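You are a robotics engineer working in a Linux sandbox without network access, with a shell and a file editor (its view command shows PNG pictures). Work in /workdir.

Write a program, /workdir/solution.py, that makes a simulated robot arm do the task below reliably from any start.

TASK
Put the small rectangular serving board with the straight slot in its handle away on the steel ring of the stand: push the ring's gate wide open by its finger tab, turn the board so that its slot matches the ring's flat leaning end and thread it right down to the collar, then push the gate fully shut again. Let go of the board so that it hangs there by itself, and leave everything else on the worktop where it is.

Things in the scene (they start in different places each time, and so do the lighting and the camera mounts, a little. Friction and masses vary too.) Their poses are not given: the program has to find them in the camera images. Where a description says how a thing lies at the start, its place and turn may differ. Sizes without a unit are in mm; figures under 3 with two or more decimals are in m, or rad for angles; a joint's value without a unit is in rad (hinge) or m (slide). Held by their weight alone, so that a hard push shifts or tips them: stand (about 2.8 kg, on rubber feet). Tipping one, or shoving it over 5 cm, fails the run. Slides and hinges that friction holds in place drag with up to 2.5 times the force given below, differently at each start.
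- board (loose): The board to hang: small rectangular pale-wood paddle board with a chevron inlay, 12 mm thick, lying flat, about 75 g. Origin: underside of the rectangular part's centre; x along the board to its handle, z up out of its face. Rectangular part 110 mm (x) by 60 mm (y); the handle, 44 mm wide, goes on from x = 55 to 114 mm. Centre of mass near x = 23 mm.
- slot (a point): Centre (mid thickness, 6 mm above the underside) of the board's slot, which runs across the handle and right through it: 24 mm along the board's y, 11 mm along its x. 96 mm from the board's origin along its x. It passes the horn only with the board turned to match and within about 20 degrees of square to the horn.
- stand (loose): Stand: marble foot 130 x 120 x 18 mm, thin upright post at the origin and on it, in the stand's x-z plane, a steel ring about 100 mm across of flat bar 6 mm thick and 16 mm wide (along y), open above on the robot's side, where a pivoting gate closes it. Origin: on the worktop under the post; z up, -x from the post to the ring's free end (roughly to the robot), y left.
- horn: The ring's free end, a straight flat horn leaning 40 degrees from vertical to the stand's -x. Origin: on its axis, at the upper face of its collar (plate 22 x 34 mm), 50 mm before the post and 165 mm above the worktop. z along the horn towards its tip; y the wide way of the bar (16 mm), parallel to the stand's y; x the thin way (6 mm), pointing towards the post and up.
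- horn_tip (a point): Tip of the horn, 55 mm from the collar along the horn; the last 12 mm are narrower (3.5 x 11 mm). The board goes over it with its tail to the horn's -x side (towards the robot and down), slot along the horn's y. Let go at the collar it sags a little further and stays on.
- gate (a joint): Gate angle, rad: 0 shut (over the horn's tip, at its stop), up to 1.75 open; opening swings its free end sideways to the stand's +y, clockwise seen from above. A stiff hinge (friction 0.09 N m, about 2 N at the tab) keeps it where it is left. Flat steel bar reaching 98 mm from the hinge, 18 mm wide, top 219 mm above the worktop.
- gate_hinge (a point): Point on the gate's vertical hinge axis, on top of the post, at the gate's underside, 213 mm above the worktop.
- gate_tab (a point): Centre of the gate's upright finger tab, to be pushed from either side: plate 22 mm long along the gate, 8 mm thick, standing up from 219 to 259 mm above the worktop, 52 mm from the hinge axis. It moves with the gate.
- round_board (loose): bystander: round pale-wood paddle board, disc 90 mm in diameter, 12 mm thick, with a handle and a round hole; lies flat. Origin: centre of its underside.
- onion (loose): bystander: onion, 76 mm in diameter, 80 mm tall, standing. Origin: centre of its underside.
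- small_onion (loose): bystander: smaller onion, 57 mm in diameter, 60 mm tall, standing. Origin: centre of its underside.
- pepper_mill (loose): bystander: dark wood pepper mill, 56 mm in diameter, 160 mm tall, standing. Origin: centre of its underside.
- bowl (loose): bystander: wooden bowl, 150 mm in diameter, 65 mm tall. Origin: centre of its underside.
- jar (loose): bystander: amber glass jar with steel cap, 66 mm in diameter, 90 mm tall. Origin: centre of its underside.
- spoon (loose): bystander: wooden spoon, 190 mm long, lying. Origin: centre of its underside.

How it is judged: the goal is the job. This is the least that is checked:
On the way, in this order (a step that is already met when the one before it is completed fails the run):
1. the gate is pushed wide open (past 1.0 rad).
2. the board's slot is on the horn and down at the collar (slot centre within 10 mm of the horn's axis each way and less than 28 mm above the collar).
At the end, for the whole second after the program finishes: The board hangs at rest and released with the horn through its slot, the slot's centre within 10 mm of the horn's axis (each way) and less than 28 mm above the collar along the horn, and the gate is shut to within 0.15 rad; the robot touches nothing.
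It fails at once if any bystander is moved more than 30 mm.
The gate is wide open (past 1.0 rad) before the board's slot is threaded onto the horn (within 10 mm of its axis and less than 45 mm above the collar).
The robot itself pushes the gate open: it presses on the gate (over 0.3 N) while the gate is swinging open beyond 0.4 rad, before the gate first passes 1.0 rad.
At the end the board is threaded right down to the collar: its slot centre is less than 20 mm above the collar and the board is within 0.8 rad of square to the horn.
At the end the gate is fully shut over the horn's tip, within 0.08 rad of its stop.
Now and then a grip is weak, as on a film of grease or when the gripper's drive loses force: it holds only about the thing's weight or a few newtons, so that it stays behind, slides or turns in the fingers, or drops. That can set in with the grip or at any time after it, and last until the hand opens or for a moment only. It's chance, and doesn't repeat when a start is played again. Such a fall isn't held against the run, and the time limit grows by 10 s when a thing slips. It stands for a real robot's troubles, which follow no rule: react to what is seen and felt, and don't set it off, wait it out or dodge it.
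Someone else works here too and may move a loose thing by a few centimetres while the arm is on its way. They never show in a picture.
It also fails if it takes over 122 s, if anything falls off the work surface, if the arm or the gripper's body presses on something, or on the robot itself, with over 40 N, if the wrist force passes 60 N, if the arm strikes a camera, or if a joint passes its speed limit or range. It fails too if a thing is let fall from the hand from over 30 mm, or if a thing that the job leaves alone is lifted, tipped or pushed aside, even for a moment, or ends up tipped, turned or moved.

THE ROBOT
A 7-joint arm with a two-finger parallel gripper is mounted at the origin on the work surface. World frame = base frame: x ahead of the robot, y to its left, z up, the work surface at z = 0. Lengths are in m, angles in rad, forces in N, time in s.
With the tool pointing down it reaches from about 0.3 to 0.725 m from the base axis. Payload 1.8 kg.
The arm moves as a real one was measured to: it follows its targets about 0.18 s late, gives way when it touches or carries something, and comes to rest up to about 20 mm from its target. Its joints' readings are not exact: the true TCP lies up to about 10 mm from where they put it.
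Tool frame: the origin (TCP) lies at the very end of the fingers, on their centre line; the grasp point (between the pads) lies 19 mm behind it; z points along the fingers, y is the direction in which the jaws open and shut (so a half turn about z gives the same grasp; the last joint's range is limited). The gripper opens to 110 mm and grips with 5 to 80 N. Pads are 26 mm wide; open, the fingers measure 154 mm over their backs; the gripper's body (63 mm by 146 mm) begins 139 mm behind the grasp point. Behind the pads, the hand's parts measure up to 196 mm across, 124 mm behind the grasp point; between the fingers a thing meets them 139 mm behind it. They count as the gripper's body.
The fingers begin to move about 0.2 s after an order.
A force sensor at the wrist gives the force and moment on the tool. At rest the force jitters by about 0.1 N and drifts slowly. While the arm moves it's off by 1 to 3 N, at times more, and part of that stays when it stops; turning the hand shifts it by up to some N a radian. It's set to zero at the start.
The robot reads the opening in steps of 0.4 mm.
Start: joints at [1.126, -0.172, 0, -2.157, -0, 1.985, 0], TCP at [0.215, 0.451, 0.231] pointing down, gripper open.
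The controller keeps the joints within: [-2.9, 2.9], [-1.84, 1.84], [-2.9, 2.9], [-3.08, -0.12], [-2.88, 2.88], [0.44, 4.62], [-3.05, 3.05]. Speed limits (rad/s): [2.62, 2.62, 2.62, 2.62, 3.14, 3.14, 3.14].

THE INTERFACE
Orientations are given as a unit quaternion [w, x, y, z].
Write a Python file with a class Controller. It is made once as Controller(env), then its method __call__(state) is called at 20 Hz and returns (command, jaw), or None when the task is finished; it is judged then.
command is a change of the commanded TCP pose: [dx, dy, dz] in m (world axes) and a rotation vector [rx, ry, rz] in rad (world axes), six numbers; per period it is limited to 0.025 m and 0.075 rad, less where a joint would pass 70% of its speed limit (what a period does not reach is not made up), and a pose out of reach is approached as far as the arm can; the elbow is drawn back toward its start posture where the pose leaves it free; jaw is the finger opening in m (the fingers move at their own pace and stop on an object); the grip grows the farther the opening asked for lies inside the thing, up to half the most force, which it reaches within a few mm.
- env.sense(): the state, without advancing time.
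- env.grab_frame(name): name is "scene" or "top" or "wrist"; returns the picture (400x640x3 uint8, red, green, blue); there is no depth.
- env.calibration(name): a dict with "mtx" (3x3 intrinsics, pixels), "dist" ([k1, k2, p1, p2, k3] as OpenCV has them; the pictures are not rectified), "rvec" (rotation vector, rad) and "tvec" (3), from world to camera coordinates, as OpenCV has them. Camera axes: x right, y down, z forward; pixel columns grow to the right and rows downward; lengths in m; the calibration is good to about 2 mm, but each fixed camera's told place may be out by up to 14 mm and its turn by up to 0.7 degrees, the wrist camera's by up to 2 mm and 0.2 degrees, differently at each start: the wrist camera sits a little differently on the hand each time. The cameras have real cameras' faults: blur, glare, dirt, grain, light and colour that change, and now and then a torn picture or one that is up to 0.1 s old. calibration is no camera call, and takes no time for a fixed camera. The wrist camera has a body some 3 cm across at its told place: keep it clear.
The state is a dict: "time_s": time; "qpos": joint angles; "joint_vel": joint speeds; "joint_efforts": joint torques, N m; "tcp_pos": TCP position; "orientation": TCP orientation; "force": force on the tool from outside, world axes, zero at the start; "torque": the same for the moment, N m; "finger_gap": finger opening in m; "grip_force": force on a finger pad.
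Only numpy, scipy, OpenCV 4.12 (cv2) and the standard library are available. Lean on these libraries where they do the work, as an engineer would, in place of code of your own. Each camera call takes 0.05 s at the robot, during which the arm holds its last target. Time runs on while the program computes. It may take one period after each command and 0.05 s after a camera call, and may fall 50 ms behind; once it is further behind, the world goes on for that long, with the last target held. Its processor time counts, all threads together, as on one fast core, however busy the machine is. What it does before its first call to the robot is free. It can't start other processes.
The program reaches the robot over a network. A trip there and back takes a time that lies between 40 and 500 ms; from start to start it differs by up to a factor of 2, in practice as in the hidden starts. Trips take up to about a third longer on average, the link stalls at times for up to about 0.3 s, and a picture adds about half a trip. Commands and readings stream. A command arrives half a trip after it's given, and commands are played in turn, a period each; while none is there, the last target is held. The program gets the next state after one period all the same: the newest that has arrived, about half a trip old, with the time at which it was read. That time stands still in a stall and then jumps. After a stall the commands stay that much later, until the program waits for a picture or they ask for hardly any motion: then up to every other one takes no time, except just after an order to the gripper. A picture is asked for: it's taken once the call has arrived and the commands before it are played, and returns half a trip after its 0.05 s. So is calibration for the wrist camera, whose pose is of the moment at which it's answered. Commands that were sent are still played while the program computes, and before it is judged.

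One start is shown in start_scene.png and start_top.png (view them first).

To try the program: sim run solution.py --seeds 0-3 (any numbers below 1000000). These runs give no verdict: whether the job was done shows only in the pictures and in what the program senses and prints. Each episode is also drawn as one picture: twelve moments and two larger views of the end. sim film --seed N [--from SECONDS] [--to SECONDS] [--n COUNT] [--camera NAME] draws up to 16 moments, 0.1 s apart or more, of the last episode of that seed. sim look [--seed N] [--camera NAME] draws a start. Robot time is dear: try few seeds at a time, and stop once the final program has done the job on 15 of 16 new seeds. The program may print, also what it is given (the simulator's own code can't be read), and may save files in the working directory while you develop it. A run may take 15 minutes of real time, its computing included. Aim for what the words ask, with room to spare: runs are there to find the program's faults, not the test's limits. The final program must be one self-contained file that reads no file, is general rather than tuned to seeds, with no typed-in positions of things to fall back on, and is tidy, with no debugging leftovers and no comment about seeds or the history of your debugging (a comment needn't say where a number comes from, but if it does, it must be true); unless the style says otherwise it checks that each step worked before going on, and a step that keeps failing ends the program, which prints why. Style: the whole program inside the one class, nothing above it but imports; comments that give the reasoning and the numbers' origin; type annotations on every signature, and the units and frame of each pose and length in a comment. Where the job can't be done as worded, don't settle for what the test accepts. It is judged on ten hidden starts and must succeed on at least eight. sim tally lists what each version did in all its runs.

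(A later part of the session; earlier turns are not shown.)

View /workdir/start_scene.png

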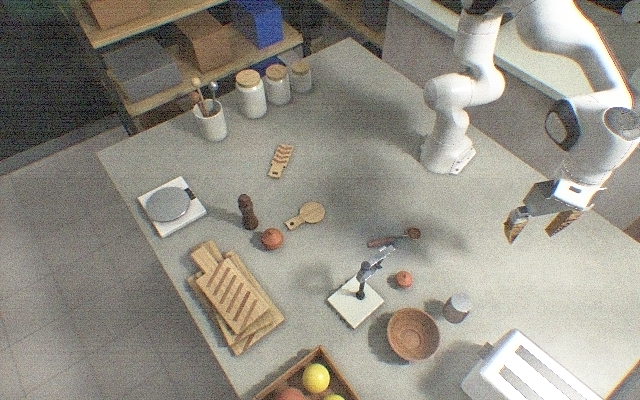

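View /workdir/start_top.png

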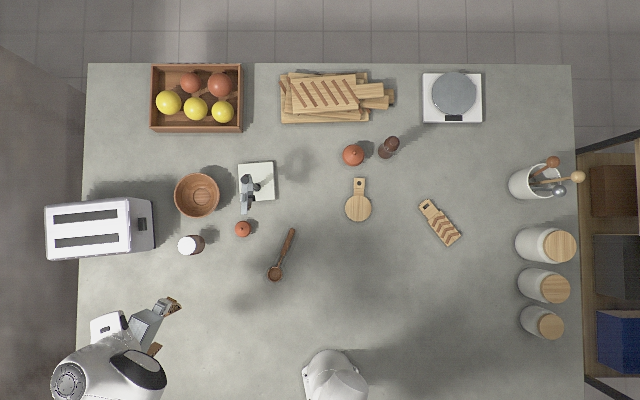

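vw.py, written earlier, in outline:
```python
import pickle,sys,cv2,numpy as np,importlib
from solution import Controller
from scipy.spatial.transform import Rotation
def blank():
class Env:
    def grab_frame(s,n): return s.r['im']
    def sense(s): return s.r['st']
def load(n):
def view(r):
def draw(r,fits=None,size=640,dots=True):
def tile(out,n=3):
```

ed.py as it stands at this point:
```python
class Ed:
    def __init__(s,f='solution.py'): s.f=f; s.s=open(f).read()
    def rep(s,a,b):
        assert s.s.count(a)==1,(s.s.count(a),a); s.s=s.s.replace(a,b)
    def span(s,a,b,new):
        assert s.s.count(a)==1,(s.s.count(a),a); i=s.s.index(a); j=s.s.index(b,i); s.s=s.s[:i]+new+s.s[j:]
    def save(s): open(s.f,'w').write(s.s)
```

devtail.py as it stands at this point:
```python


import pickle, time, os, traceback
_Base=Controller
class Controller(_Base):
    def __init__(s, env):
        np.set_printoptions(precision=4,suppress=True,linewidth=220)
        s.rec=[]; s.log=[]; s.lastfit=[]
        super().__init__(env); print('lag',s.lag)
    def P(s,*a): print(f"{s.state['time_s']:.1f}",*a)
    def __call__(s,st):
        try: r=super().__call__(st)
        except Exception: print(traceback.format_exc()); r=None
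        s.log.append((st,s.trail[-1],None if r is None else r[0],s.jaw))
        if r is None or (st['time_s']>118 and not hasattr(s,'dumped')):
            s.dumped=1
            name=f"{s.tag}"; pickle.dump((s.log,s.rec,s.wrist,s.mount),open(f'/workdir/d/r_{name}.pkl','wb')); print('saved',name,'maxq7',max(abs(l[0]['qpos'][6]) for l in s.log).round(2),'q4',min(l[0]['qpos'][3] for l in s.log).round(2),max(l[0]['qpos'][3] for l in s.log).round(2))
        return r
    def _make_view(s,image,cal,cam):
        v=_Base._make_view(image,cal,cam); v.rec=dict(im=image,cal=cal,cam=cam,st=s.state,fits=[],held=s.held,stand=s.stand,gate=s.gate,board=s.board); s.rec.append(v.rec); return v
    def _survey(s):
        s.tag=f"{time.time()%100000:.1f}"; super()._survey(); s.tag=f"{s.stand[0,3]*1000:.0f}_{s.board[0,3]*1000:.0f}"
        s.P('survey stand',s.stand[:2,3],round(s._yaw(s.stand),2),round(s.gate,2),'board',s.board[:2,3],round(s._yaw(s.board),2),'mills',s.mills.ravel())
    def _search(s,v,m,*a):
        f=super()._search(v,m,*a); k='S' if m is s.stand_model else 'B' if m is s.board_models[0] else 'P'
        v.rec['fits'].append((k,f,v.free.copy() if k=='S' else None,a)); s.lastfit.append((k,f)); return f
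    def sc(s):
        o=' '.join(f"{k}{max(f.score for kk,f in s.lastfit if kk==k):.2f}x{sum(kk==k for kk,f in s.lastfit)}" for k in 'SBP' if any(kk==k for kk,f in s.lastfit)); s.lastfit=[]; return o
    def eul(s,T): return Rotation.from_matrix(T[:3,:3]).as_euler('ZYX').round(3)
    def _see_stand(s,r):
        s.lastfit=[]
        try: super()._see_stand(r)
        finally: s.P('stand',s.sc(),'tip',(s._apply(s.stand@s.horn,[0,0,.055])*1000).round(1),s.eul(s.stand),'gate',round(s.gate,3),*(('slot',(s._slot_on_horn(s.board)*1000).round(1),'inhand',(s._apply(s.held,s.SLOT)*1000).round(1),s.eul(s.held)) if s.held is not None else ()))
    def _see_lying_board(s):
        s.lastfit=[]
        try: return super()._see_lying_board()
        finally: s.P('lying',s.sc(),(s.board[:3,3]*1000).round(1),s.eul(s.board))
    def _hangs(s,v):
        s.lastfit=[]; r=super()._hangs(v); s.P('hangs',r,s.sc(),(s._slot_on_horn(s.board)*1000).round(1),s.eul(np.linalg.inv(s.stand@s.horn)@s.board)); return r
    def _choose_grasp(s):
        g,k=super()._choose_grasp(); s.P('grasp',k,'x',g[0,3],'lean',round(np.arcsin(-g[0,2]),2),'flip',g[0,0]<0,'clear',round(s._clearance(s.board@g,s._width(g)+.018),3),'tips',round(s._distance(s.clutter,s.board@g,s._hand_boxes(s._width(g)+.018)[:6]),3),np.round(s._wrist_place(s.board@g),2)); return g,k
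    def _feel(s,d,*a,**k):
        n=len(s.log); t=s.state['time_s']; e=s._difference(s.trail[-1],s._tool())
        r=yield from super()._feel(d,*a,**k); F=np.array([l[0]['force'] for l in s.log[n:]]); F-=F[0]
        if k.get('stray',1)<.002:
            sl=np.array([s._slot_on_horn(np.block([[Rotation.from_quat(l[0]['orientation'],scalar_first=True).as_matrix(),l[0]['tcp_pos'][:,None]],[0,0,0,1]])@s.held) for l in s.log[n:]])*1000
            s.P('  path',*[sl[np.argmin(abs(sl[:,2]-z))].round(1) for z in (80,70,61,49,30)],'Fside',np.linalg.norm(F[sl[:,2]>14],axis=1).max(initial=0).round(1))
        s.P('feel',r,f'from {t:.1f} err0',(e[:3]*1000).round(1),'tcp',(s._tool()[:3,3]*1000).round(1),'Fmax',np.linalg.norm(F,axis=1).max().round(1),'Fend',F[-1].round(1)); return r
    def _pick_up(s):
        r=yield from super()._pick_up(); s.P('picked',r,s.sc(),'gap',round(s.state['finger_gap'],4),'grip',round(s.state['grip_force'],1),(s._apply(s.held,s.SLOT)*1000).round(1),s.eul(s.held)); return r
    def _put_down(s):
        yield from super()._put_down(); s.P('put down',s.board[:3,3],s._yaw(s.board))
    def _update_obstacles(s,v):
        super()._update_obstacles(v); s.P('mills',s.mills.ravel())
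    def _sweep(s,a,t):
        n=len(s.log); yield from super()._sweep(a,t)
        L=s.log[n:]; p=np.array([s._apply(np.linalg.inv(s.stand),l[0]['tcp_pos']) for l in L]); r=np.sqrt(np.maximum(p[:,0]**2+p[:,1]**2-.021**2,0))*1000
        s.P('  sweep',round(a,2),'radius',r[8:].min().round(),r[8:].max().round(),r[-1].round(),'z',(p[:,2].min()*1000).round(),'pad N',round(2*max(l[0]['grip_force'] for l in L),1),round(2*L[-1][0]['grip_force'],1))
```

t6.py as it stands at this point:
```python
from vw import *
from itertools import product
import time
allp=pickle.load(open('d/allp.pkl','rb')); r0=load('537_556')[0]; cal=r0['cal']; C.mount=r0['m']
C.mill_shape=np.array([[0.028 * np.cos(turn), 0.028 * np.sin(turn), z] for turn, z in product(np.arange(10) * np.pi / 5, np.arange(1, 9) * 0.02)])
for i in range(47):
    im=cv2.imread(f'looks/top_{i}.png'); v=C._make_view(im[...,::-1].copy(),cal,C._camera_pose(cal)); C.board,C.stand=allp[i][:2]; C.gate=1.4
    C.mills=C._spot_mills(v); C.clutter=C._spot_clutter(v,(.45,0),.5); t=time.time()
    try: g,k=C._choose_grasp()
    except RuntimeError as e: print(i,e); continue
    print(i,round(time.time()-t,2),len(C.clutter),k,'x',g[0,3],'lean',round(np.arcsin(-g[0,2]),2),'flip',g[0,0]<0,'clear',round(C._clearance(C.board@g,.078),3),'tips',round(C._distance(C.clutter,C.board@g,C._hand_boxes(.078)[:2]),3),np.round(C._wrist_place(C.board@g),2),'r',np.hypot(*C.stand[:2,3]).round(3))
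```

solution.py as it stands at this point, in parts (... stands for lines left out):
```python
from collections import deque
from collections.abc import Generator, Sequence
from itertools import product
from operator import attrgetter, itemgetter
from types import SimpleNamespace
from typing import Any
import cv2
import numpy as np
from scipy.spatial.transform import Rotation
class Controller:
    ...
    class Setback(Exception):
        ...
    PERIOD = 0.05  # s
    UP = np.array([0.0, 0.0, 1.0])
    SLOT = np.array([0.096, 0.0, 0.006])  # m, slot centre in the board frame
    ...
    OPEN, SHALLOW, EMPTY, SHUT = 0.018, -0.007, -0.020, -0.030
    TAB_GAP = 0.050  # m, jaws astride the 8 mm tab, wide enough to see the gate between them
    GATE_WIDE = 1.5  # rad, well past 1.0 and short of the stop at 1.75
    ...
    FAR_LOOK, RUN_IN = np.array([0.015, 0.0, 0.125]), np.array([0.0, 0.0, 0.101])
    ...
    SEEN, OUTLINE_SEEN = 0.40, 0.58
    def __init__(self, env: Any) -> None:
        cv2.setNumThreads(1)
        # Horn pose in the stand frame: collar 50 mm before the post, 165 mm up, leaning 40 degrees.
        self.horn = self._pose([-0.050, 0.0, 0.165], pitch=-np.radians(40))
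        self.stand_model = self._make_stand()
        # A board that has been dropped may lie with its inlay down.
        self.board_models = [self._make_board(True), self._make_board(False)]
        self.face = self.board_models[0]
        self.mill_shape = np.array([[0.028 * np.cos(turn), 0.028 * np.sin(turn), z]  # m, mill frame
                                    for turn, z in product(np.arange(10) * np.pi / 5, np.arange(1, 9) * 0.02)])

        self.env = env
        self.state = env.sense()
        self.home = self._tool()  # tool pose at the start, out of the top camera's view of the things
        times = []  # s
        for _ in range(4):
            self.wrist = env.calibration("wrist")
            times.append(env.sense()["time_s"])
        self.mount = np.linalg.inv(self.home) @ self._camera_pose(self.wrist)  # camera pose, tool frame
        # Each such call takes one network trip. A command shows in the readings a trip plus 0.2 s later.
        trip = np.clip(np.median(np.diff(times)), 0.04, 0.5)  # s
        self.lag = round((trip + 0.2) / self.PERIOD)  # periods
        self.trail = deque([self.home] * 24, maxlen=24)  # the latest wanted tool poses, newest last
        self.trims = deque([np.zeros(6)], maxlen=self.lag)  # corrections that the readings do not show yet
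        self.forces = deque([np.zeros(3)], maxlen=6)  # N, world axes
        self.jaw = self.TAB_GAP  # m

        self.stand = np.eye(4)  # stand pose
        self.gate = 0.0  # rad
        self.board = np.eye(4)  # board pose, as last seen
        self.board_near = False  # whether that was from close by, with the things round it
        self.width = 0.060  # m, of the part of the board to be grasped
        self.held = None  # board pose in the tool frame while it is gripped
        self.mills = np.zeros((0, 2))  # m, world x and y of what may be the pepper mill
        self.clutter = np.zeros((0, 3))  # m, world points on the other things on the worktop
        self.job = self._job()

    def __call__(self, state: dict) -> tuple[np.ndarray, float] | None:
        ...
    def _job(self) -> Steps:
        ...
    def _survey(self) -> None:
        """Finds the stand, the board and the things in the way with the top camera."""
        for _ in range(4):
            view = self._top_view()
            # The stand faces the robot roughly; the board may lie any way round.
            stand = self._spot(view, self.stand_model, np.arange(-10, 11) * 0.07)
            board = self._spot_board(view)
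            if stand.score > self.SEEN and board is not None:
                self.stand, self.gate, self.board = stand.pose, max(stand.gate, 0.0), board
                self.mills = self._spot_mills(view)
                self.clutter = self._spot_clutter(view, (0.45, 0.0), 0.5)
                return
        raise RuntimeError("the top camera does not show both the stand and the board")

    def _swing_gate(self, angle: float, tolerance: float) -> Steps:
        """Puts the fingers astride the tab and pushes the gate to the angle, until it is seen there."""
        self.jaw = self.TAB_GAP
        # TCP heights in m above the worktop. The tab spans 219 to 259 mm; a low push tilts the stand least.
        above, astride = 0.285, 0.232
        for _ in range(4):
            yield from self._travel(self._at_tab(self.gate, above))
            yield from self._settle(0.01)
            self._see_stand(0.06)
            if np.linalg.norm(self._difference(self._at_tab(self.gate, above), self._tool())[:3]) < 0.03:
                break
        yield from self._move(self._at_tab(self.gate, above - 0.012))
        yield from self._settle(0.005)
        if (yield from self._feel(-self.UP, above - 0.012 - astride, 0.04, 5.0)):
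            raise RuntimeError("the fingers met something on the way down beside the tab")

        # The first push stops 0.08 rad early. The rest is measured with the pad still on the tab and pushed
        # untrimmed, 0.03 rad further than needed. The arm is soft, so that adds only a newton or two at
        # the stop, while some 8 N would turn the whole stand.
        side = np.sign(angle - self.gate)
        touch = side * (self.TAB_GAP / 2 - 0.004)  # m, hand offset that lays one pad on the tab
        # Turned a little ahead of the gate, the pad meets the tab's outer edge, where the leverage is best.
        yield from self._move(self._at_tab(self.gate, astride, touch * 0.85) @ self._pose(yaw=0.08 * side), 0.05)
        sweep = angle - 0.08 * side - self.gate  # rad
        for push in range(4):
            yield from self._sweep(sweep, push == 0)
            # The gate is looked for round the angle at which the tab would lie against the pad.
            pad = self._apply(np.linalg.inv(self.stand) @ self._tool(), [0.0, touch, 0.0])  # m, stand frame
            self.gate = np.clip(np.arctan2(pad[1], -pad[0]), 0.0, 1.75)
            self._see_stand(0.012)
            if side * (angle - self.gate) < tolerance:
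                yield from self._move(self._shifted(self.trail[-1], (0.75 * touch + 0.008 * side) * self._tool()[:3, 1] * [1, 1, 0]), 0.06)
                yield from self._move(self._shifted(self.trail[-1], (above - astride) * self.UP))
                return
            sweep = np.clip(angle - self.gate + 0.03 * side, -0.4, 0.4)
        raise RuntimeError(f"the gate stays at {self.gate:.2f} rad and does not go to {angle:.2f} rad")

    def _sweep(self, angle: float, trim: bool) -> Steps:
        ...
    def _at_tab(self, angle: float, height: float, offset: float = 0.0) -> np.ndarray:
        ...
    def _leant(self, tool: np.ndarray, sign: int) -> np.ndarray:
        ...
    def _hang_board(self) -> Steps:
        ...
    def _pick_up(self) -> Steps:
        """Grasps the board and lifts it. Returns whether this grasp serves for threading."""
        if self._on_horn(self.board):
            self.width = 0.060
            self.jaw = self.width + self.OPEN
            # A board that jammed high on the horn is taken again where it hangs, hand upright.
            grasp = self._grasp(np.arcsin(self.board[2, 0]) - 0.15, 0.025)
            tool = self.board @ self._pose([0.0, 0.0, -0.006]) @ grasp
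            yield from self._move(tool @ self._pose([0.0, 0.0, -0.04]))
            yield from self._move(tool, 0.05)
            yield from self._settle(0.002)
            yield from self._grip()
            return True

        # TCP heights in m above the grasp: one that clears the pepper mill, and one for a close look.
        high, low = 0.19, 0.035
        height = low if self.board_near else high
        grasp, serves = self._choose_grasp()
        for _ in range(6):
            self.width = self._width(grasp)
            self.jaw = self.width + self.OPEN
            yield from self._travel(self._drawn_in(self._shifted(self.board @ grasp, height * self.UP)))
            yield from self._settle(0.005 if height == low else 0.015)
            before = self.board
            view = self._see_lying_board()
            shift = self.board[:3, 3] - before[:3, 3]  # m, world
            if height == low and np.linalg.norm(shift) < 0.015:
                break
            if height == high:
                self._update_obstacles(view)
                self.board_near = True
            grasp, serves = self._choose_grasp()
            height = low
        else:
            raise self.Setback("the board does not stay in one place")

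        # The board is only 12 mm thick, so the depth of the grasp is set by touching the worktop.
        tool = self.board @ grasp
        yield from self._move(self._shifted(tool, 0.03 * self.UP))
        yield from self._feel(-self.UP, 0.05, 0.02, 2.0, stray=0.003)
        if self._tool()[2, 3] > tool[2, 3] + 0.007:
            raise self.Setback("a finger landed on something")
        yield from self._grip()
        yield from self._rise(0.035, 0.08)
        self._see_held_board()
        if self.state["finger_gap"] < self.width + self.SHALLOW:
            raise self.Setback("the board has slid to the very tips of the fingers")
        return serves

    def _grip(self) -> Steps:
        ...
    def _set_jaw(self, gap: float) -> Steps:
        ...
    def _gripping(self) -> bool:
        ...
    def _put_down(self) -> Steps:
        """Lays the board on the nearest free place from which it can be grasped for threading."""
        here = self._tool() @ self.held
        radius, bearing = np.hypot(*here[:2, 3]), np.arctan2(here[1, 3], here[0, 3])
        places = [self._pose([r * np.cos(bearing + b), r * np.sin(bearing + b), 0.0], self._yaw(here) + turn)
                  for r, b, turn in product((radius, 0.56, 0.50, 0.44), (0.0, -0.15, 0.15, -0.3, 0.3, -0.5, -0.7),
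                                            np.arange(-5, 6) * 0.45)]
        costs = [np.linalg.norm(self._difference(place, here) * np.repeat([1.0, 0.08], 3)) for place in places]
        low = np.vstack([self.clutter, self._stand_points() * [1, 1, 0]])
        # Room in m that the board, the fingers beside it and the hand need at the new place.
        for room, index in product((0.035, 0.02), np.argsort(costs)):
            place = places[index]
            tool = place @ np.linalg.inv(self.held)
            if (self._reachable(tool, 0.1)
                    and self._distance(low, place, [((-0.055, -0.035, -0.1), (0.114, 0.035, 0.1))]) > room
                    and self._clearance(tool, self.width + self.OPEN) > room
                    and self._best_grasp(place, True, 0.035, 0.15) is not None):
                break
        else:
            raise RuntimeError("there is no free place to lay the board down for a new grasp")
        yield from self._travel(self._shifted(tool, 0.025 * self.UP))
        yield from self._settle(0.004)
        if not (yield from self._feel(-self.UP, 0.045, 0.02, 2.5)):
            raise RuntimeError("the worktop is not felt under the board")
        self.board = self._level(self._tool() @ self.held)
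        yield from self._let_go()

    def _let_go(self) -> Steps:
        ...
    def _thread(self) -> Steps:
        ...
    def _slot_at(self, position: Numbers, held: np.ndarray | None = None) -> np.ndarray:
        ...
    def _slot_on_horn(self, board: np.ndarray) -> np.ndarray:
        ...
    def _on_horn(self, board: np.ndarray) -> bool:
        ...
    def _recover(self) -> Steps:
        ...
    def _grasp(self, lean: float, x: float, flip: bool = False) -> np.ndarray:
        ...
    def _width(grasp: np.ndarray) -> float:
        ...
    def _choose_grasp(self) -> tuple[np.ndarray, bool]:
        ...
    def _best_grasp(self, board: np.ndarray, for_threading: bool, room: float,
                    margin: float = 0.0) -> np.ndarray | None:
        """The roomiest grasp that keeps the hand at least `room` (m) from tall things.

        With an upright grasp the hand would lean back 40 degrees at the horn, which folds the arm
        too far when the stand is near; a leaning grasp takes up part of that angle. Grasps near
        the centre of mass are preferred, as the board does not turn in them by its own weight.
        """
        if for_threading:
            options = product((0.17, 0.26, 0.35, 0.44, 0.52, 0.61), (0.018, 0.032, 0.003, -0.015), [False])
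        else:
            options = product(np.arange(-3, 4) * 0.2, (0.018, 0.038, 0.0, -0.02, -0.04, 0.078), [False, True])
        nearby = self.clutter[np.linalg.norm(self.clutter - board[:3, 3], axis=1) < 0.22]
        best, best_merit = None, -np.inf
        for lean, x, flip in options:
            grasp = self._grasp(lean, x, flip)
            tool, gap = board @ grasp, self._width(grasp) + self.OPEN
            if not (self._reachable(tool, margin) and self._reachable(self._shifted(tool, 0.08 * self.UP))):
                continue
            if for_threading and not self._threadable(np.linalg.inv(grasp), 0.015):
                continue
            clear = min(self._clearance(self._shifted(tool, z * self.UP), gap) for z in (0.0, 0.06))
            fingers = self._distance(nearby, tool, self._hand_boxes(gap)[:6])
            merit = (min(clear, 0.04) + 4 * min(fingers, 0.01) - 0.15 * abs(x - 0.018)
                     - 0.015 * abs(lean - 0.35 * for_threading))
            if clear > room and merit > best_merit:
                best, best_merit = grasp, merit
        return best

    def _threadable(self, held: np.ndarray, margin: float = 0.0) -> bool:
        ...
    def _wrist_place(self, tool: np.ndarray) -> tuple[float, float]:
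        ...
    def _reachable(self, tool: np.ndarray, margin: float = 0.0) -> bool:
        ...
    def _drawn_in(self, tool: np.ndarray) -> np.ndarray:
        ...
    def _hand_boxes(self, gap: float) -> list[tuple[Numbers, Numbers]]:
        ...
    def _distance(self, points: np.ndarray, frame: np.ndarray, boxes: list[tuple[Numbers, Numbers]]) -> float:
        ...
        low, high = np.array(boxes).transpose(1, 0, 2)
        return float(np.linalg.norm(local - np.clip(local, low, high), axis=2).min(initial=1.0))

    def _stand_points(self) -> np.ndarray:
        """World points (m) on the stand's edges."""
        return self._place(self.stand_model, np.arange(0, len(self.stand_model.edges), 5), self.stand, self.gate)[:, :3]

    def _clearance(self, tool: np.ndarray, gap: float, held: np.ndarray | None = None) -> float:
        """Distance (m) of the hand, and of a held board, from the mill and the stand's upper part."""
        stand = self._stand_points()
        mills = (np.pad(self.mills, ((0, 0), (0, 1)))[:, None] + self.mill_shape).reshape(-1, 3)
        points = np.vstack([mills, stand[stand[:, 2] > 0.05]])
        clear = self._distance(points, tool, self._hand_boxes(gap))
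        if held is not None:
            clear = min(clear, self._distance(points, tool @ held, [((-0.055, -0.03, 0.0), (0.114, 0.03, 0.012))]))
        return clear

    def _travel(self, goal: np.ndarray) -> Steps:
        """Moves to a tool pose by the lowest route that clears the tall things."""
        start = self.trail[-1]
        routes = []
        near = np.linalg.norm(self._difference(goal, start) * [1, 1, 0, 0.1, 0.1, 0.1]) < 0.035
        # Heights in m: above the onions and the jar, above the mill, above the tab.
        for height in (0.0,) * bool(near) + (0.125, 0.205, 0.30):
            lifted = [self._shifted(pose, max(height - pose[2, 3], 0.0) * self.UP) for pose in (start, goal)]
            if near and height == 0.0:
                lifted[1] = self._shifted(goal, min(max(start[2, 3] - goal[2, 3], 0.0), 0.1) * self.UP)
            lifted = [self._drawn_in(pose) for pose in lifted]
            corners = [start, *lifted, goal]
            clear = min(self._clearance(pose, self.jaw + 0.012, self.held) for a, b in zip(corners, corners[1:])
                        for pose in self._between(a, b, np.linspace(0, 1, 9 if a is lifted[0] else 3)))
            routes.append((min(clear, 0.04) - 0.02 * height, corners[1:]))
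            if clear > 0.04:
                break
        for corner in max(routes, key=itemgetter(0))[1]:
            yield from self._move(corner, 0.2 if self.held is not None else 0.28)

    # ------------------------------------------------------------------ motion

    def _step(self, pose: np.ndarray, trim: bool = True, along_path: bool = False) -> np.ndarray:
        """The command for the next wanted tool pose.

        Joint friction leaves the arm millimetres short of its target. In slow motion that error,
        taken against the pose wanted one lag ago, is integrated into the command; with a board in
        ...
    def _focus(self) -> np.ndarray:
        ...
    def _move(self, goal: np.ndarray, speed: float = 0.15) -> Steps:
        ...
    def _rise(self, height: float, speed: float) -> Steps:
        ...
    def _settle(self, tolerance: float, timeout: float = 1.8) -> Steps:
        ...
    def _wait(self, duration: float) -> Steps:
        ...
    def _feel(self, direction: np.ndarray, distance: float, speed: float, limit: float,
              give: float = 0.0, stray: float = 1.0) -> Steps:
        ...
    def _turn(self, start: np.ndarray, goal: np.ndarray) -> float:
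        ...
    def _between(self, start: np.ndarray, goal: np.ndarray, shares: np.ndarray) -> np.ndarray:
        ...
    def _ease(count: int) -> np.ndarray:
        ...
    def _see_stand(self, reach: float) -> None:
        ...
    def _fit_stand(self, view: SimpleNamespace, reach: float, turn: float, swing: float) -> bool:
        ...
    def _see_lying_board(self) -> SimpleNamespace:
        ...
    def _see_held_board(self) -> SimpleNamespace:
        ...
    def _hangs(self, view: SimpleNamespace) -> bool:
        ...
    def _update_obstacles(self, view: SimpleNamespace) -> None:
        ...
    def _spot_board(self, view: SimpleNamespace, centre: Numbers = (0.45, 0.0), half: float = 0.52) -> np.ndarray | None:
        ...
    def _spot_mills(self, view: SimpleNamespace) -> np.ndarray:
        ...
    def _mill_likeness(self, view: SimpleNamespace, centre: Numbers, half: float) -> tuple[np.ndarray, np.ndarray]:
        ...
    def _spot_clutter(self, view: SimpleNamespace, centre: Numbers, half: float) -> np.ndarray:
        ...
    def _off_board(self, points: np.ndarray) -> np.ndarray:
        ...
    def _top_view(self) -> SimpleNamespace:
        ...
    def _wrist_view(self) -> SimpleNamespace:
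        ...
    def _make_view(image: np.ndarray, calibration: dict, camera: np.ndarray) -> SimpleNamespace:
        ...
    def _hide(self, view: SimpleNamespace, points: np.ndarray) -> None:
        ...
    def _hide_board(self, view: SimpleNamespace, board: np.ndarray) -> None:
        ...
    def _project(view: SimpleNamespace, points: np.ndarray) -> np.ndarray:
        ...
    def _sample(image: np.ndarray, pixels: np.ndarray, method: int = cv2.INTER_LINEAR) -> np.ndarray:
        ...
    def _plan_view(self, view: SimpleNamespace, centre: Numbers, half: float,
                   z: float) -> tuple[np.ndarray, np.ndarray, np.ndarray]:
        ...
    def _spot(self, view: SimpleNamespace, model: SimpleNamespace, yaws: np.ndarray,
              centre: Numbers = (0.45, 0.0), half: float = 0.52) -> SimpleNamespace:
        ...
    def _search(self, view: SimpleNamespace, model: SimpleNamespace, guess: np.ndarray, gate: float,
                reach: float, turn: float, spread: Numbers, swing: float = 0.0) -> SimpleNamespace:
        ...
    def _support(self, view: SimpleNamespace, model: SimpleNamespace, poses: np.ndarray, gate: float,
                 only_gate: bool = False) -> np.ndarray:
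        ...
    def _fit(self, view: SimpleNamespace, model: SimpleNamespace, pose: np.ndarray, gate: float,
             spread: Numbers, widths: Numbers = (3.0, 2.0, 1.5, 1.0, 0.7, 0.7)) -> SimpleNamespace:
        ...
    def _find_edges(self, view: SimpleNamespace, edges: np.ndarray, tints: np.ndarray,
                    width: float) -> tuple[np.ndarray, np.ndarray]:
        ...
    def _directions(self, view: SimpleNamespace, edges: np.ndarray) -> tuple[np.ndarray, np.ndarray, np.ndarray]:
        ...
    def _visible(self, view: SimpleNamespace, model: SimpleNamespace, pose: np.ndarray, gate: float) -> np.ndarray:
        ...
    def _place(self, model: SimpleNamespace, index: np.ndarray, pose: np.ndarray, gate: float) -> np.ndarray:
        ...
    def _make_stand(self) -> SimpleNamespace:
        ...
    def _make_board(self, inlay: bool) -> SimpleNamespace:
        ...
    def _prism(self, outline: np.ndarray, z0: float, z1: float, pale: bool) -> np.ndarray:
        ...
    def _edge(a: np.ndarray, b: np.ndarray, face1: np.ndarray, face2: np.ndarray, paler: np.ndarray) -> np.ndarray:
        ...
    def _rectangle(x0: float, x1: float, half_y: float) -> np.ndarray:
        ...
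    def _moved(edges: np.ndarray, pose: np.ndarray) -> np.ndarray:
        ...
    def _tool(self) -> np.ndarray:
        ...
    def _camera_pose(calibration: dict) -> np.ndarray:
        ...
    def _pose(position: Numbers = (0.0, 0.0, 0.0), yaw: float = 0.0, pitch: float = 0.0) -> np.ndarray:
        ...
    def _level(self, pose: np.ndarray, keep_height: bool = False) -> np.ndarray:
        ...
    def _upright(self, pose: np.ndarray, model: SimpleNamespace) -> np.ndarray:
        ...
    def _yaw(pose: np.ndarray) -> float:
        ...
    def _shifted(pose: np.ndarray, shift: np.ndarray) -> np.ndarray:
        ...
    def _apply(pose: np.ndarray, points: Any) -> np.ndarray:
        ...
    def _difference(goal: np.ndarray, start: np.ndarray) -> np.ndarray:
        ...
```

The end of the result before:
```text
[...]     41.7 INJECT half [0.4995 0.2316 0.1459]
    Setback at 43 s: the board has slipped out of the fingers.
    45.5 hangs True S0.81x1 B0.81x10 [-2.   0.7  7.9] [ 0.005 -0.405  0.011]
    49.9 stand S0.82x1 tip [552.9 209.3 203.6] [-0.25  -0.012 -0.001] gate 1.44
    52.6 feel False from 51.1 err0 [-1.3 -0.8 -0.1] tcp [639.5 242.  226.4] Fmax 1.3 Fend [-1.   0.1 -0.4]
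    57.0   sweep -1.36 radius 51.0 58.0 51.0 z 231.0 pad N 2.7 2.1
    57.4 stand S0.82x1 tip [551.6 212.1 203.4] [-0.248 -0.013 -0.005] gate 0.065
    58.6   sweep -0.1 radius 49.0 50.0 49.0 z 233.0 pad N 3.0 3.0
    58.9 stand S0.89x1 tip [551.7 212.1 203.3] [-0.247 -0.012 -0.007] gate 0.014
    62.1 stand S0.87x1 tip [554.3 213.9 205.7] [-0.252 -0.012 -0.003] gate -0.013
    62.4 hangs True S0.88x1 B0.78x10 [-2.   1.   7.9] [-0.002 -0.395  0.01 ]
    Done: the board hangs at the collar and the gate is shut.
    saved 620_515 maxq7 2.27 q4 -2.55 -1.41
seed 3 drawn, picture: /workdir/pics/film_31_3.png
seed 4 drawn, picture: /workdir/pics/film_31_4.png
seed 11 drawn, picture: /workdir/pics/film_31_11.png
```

```bash
cd /workdir; python3 -c "
from vw import *
log=pickle.load(open('d/r_565_580.pkl','rb'))[0]
for l in log[::3]:
    if 36<l[0]['time_s']<80 and np.linalg.norm(l[0]['force'])>3.2: print(round(l[0]['time_s'],1),l[0]['tcp_pos'],l[0]['force'],l[0]['grip_force'])
"; sim film --seed 11 --from 40 --to 70 --n 16 --camera scene
```

```text
45.3 [0.477 0.181 0.193] [-3.537  0.989  0.194] 1.6023753163244692
46.0 [0.464 0.193 0.184] [-1.17   3.241  0.233] 1.4049812260986982
46.2 [0.461 0.199 0.18 ] [-0.441  3.827  0.935] 1.7726302304436103
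46.3 [0.459 0.203 0.176] [-0.34   4.577  0.983] 2.530466297248495
46.5 [0.459 0.211 0.173] [1.079 6.726 1.393] 3.2431117149826605
46.6 [0.458 0.219 0.171] [3.251 7.554 2.157] 3.3733988373921875
46.8 [0.454 0.221 0.168] [3.2   6.887 2.416] 3.478015451328247
46.9 [0.449 0.219 0.165] [3.26  6.587 2.167] 3.6738086292552907
54.6 [0.381 0.248 0.002] [-2.334 -0.571  5.308] 2.413296610757243
54.8 [0.381 0.248 0.001] [-2.33  -1.322  7.539] 3.6851919288164936
54.9 [0.381 0.248 0.001] [-3.179 -1.891  7.328] 3.610859005129896
58.6 [0.368 0.238 0.05 ] [-0.198 -0.345 -3.177] 39.98516980558634
63.8 [0.346 0.397 0.002] [-0.82  -0.05   3.334] 40.80512467397966
64.1 [0.346 0.397 0.002] [-0.946 -0.496  4.59 ] 40.90527674417899
64.3 [0.346 0.397 0.002] [-1.265 -0.747  6.306] 41.00232956870968
64.9 [0.346 0.397 0.002] [-4.398  0.419  1.893] 2.1070004401442155
68.3 [0.338 0.391 0.13 ] [-1.025  3.333  0.492] 0.0
68.5 [0.343 0.383 0.125] [-1.055  3.373  0.304] 0.0
68.8 [0.355 0.33  0.121] [ 0.747 -4.252  0.655] 0.0
73.9 [0.349 0.34  0.002] [-1.695 -2.449  5.165] 2.49685634218622
74.1 [0.35  0.34  0.002] [-1.667 -2.438  5.064] 2.5458699007867835
74.2 [0.35  0.34  0.002] [-3.037 -2.671  6.648] 3.3033327612793073
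picture: /workdir/pics/part_1_11.png
```

```bash
cd /workdir; python3 - <<'E'
from ed import Ed
e=Ed()
e.rep("            clear = min(self._clearance(self._shifted(tool, z * self.UP), gap) for z in (0.0, 0.06))\n","""            # The horn and the gate overhang, so the whole way down must be clear.
            clear = self._clearance([self._shifted(tool, z * self.UP) for z in np.linspace(0.0, 0.2, 5)], gap).min()
""")
e.rep("- 0.015 * abs(lean - 0.35 * for_threading))","- 0.015 * abs(lean - 0.35 * for_threading) - 0.003 * abs(self._turn(self.trail[-1], tool)))")
e.rep("self._clearance(tool, self.width + self.OPEN) > room","self._clearance([self._shifted(tool, z * self.UP) for z in (0.0, 0.06, 0.12, 0.2)],\n                                        self.width + self.OPEN, self.held).min() > room")
e.span("    def _clearance(","    def _travel(",'''    def _clearance(self, tools: Sequence[np.ndarray], gap: float, held: np.ndarray | None = None) -> np.ndarray:
        """Distance (m) of the hand, and of a held board, from the mill and the stand's upper part, per tool pose."""
        stand = self._stand_points()
        mills = (np.pad(self.mills, ((0, 0), (0, 1)))[:, None] + self.mill_shape).reshape(-1, 3)
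        points = np.vstack([mills, stand[stand[:, 2] > 0.05]])
        hand, board = self._hand_boxes(gap), [((-0.055, -0.03, 0.0), (0.114, 0.03, 0.012))]
        return np.array([min(self._distance(points, tool, hand),
                             1.0 if held is None else self._distance(points, tool @ held, board)) for tool in tools])

''')
e.span("    def _travel(","    # ------------------------------------------------------------------ motion",'''    def _travel(self, goal: np.ndarray) -> Steps:
        """Moves to a tool pose by the lowest route that keeps 40 mm from the tall things, or comes nearest to it."""
        start = self.trail[-1]
        # TCP heights in m: above the onions and the jar, above the mill, above the tab.
        heights = [0.125, 0.205, 0.30]
        if np.linalg.norm(self._difference(goal, start) * [1, 1, 0, 0.1, 0.1, 0.1]) < 0.035:
            # A small sidestep needs no lifting.
            heights.insert(0, min(start[2, 3], goal[2, 3] + 0.1))
        routes = []
        for height in heights:
            up, over = (self._drawn_in(self._shifted(pose, max(height - pose[2, 3], 0.0) * self.UP)) for pose in (start, goal))
            poses = [pose for a, b, count in ((start, up, 5), (up, over, 16), (over, goal, 5))
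                     for pose in self._between(a, b, np.linspace(0, 1, count))]
            shortfall = np.maximum(0.04 - self._clearance(poses, self._open_gap(), self.held), 0.0)  # m
            routes.append((np.sum(shortfall ** 4) ** 0.25 + 0.02 * height, (up, over, goal)))
            if not shortfall.any():
                break
        for corner in min(routes, key=itemgetter(0))[1]:
            yield from self._move(corner, 0.28 if self.held is None else 0.2)

''')
e.rep("self._open_gap()",'max(self.jaw, self.state["finger_gap"])')
e.rep("        yield from self._rise(0.035, 0.08)\n","        gripped = self.held\n        yield from self._rise(0.035, 0.08)\n")
e.span('        if self.state["finger_gap"] < self.width + self.SHALLOW:',"        return serves",'''        turned = np.linalg.norm(self._difference(self.held, gripped)[3:])  # rad
        if turned > 0.17 or self.state["finger_gap"] < self.width + self.SHALLOW:
            # Such a grip is not to be trusted over the other things, so the board goes straight back.
            yield from self._feel(-self.UP, 0.05, 0.025, 2.5)
            self.held = None
            raise self.Setback("the board has turned or slid in the fingers")
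''')
e.span("        for _ in range(4):\n            yield from self._travel(self._at_tab","        # The first push stops",'''        for _ in range(4):
            yield from self._travel(self._at_tab(self.gate, above))
            yield from self._settle(0.01)
            self._see_stand(0.06)
            # A look from far off the tab is not exact enough, and is repeated from over it.
            if np.linalg.norm((self._at_tab(self.gate, above) - self._tool())[:3, 3]) < 0.03:
                yield from self._move(self._at_tab(self.gate, above - 0.012))
                yield from self._settle(0.005)
                if not (yield from self._feel(-self.UP, above - 0.012 - astride, 0.04, 4.0)):
                    break
        else:
            raise RuntimeError("the fingers do not get down beside the gate's tab")

''')
e.save()
d=Ed('devtail.py'); d.s=d.s.replace("round(s._clearance(s.board@g,s._width(g)+.018),3)","round(s._clearance([s._shifted(s.board@g,z*s.UP) for z in np.linspace(0,.2,9)],s._width(g)+.018).min(),3)"); d.save()
E
sed -i 's/round(C._clearance(C.board@g,.078),3)/round(C._clearance([C.board@g],C._width(g)+.018)[0],3)/; s/C.mount=r0/C.trail=[C._pose([.5,.2,.28],np.pi-1.4,np.pi)]; C.mount=r0/' t6.py; python3 t6.py | awk '$4=="False" || $12<0.035 || NF<10'
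cat solution.py devtail.py inj.py > devi.py; sim run devi.py --seeds 11,13 | tee lasti.txt | awk '/^seed/||/peaks/{print;p=0;next} /INJECT/{p=1} p' | cut -c1-200
```

```text
5 0.04 2068 True x 0.032 lean 0.17 flip False clear 0.026 tips 0.098 [ 0.56 -0.19] r 0.591
11 0.05 1670 True x -0.015 lean 0.17 flip False clear 0.022 tips 0.063 [ 0.51 -1.18] r 0.601
13 0.06 1716 True x -0.015 lean 0.17 flip False clear 0.03 tips 0.096 [0.55 1.43] r 0.702
18 0.05 2264 True x 0.032 lean 0.61 flip False clear 0.025 tips 0.067 [ 0.63 -1.23] r 0.528
23 0.23 2065 False x -0.04 lean -0.2 flip True clear 0.048 tips 0.074 [ 0.66 -1.06] r 0.627
27 0.23 2166 False x 0.0 lean 0.0 flip True clear 0.041 tips 0.081 [ 0.53 -2.19] r 0.575
28 0.09 2367 False x 0.018 lean 0.0 flip True clear 0.15 tips 0.088 [0.4  0.02] r 0.593
32 0.17 1703 False x 0.0 lean -0.4 flip True clear 0.045 tips 0.115 [ 0.54 -1.86] r 0.577
38 0.03 2096 True x 0.032 lean 0.61 flip False clear 0.032 tips 0.053 [ 0.59 -1.47] r 0.536
45 0.09 2342 False x 0.018 lean 0.0 flip True clear 0.089 tips 0.029 [0.44 0.09] r 0.712
seed 11: ran (106.62 s, 3.23 s of it while the program computed)
  peaks (forces smoothed over 0.04 s; joint_speed as a share of its limit): {'wrist_N': 9.02, 'joint_speed': 0.63}
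    35.2 INJECT tip [0.4211 0.2313 0.1657]
    Setback at 36 s: the board has slipped out of the fingers.
    38.9 hangs False B0.22x10 [-133.4    1.5  -96.7] [0.007 0.703 0.007]
    38.9 grasp False x 0.038 lean 0.0 flip False clear 0.013 tips 0.008 [ 0.4  -0.96]
    42.3 lying B0.92x1 P0.92x1 [415.3 217.8   0.2] [-0.537  0.     0.   ]
    42.3 mills [ 0.8434 -0.1123]
    42.3 grasp False x -0.04 lean -0.2 flip False clear 0.07 tips 0.01 [ 0.33 -1.24]
    47.0 lying B0.87x1 P0.91x1 [413.4 225.1  -1.5] [-0.533  0.     0.   ]
    50.4 feel True from 47.3 err0 [-0.3  6.6 -4.7] tcp [380.7 246.5   1.9] Fmax 9.1 Fend [-1.7 -0.7  4. ]
    53.8 picked False B0.89x4 gap 0.0573 grip 40.0 [132.2   2.7  26.1] [ 0.011 -0.198 -3.132]
    60.0 feel True from 57.7 err0 [-1.2  2.6 -3.7] tcp [273.9 304.3   5.8] Fmax 8.6 Fend [0.5 0.4 3. ]
    62.3 put down [0.3109 0.3165 0.    ] 0.3494629498965669
    62.3 grasp True x 0.018 lean 0.35 flip False clear 0.087 tips 0.055 [ 0.49 -0.34]
    65.8 lying B0.81x1 P0.82x1 [315.  308.5  -1.1] [0.314 0.    0.   ]
    68.9 feel True from 66.2 err0 [  0.5 -10.7  -8. ] tcp [332.2 314.6   2.1] Fmax 5.3 Fend [-0.7 -0.7  3.9]
    72.3 picked True B0.76x4 gap 0.0573 grip 40.0 [ 70.9   1.  -28.5] [-0.003  0.363  3.13 ]
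    75.7 stand S0.85x1 B0.82x4 tip [505.8 206.6 207.7] [-0.276 -0.004 -0.003] gate 1.39 slot [ 16.5  -2.8 126.2] inhand [ 71.    0.6 -28.9] [-0.006  0.363  3.131]
    77.7 stand S0.82x1 B0.84x4 tip [505.  207.7 208.2] [-0.277 -0.004 -0.002] gate 1.385 slot [  0.2   1.2 102. ] inhand [ 70.8   1.1 -30.7] [-0.002  0.374  3.132]
    84.6   path [-1.2 -1.1 80.2] [ 0.4  0.3 69.4] [ 0.1  0.2 61.1] [ 0.1  0.1 49.2] [ 0.1  0.1 30.3] Fside 1.0
    84.6 feel True from 78.0 err0 [-0.7 -0.8  0.2] tcp [482.4 216.4 118.7] Fmax 4.2 Fend [-2.6  0.7  2.6]
    85.1 stand S0.74x1 B0.79x4 tip [504.5 208.8 206.3] [-0.278 -0.002 -0.007] gate 1.386 slot [1.9 1.  8.6] inhand [ 69.    1.  -32.7] [-0.001  0.422  3.134]
    87.9 hangs True S0.76x1 B0.82x10 [-2.   1.2  9.4] [ 0.023 -0.407 -0.01 ]
    92.2 stand S0.85x1 tip [505.7 201.9 204.8] [-0.284 -0.012 -0.002] gate 1.387
    94.9 feel False from 93.3 err0 [ 0.4 -0.4 -2.4] tcp [592.7 233.1 225.3] Fmax 1.0 Fend [-0.2  0.  -0.3]
    99.2   sweep -1.31 radius 50.0 55.0 55.0 z 228.0 pad N 3.8 3.4
    99.6 stand S0.89x1 tip [503.6 200.9 204.6] [-0.28  -0.013 -0.007] gate 0.108
    100.9   sweep -0.14 radius 52.0 53.0 53.0 z 231.0 pad N 3.4 3.3
    101.3 stand S0.92x1 tip [503.5 201.1 203.6] [-0.281 -0.015 -0.008] gate 0.009
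    104.6 stand S0.87x1 tip [505.5 203.2 206.6] [-0.282 -0.013 -0.003] gate 0.007
    105.0 hangs True S0.87x1 B0.76x10 [-2.   1.8  9.5] [ 0.022 -0.406 -0.007]
    Done: the board hangs at the collar and the gate is shut.
    saved 565_580 maxq7 2.14 q4 -2.91 -1.46
seed 13: ran (109.05 s, 3.29 s of it while the program computed)
  peaks (forces smoothed over 0.04 s; joint_speed as a share of its limit): {'wrist_N': 9.51, 'joint_speed': 0.7}; upsets: ['board was moved 32 mm at 17.8 s']
    32.2 INJECT far [0.4962 0.126  0.1822]
    Setback at 33 s: the board has slipped out of the fingers.
    36.1 hangs False B0.25x10 [ -69.8 -404.6 -157.7] [1.358 0.166 0.698]
    36.1 grasp False x 0.038 lean -0.4 flip False clear 0.061 tips 0.009 [ 0.34 -0.34]
    39.0 lying B0.91x1 P0.91x1 [470.6 212.2   0.5] [0.143 0.    0.   ]
    39.0 mills [ 0.7259 -0.2009]
    39.0 grasp False x 0.078 lean -0.4 flip False clear 0.026 tips 0.024 [ 0.38 -0.32]
    42.9 lying B0.87x1 P0.91x1 [466.5 214.2   0.9] [0.149 0.    0.   ]
    46.2 feel True from 43.2 err0 [-4.8  3.4 -3.8] tcp [544.9 225.9   5. ] Fmax 10.0 Fend [-2.2 -1.2  2.9]
    49.8 picked False B0.60x23 gap 0.0412 grip 40.0 [13.   1.   4.6] [-0.017 -0.495  3.138]
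    56.5 feel True from 54.0 err0 [-6.  -0.   8.7] tcp [574.3  78.7   8.3] Fmax 10.5 Fend [-1.  -1.2  2.5]
    59.4 put down [0.4932 0.0641 0.    ] 0.16281160706892295
    59.4 grasp True x 0.018 lean 0.35 flip False clear 0.046 tips 0.036 [0.55 0.03]
    63.8 lying B0.82x1 P0.82x1 [496.5  59.1  -1.2] [0.154 0.    0.   ]
    68.2 feel True from 64.1 err0 [ 7.1 -5.  -7. ] tcp [514.5  62.1   1.5] Fmax 7.8 Fend [-0.5 -0.1  7.8]
    71.9 picked True B0.78x4 gap 0.0573 grip 40.0 [ 71.3   1.3 -30.3] [-0.006  0.366  3.131]
    75.8 stand S0.81x1 B0.77x4 tip [579.5 229.5 209.7] [-0.138 -0.007 -0.006] gate 1.434 slot [ 14.6  -6.1 128.4] inhand [ 70.9   1.5 -30.2] [-0.008  0.366  3.11 ]
    77.7 stand S0.83x1 B0.79x4 tip [579.7 228.1 210. ] [-0.133 -0.006 -0.006] gate 1.439 slot [ -1.7   2.  101.4] inhand [ 71.    1.5 -31.3] [-0.01   0.371  3.103]
    85.1   path [-1.9 -1.3 80.2] [ 1.   0.8 70. ] [ 0.7  0.2 61.5] [-0.5 -0.1 49.2] [ 0.2  0.1 30.1] Fside 0.8
    85.1 feel True from 78.0 err0 [ 1.  -2.2  1.2] tcp [556.2 233.1 118. ] Fmax 5.4 Fend [-2.8 -0.4  3.3]
    85.8 stand S0.74x1 B0.78x4 tip [577.7 228.7 209.4] [-0.135 -0.006 -0.006] gate 1.439 slot [1.5 2.8 7.8] inhand [ 69.1   1.7 -34.4] [-0.006  0.429  3.109]
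    88.7 hangs True S0.79x1 B0.80x10 [-2.   2.9  9.6] [ 0.012 -0.372  0.002]
    93.7 stand S0.83x1 tip [578.6 221.9 207.9] [-0.144 -0.012 -0.008] gate 1.433
    96.9 feel False from 95.3 err0 [ 1.2  1.2 -2. ] tcp [660.4 264.4 234.2] Fmax 0.8 Fend [ 0.  -0.6 -0.2]
    101.3   sweep -1.35 radius 49.0 58.0 50.0 z 229.0 pad N 3.5 3.0
    101.8 stand S0.79x1 tip [578.7 222.4 206.1] [-0.142 -0.015 -0.009] gate 0.06
    103.0   sweep -0.09 radius 49.0 50.0 49.0 z 235.0 pad N 3.9 3.6
    103.5 stand S0.84x1 tip [578.6 222.2 205.9] [-0.14  -0.016 -0.01 ] gate 0.018
    106.8 stand S0.81x1 tip [581.3 223.2 207.5] [-0.142 -0.016 -0.006] gate 0.008
    107.3 hangs True S0.86x1 B0.74x10 [-2.   3.7  9.2] [ 0.015 -0.388 -0.02 ]
    Done: the board hangs at the collar and the gate is shut.
    saved 671_605 maxq7 2.03 q4 -2.7 -1.41
seed 11 drawn, picture: /workdir/pics/film_33_11.png
seed 13 drawn, picture: /workdir/pics/film_33_13.png
```

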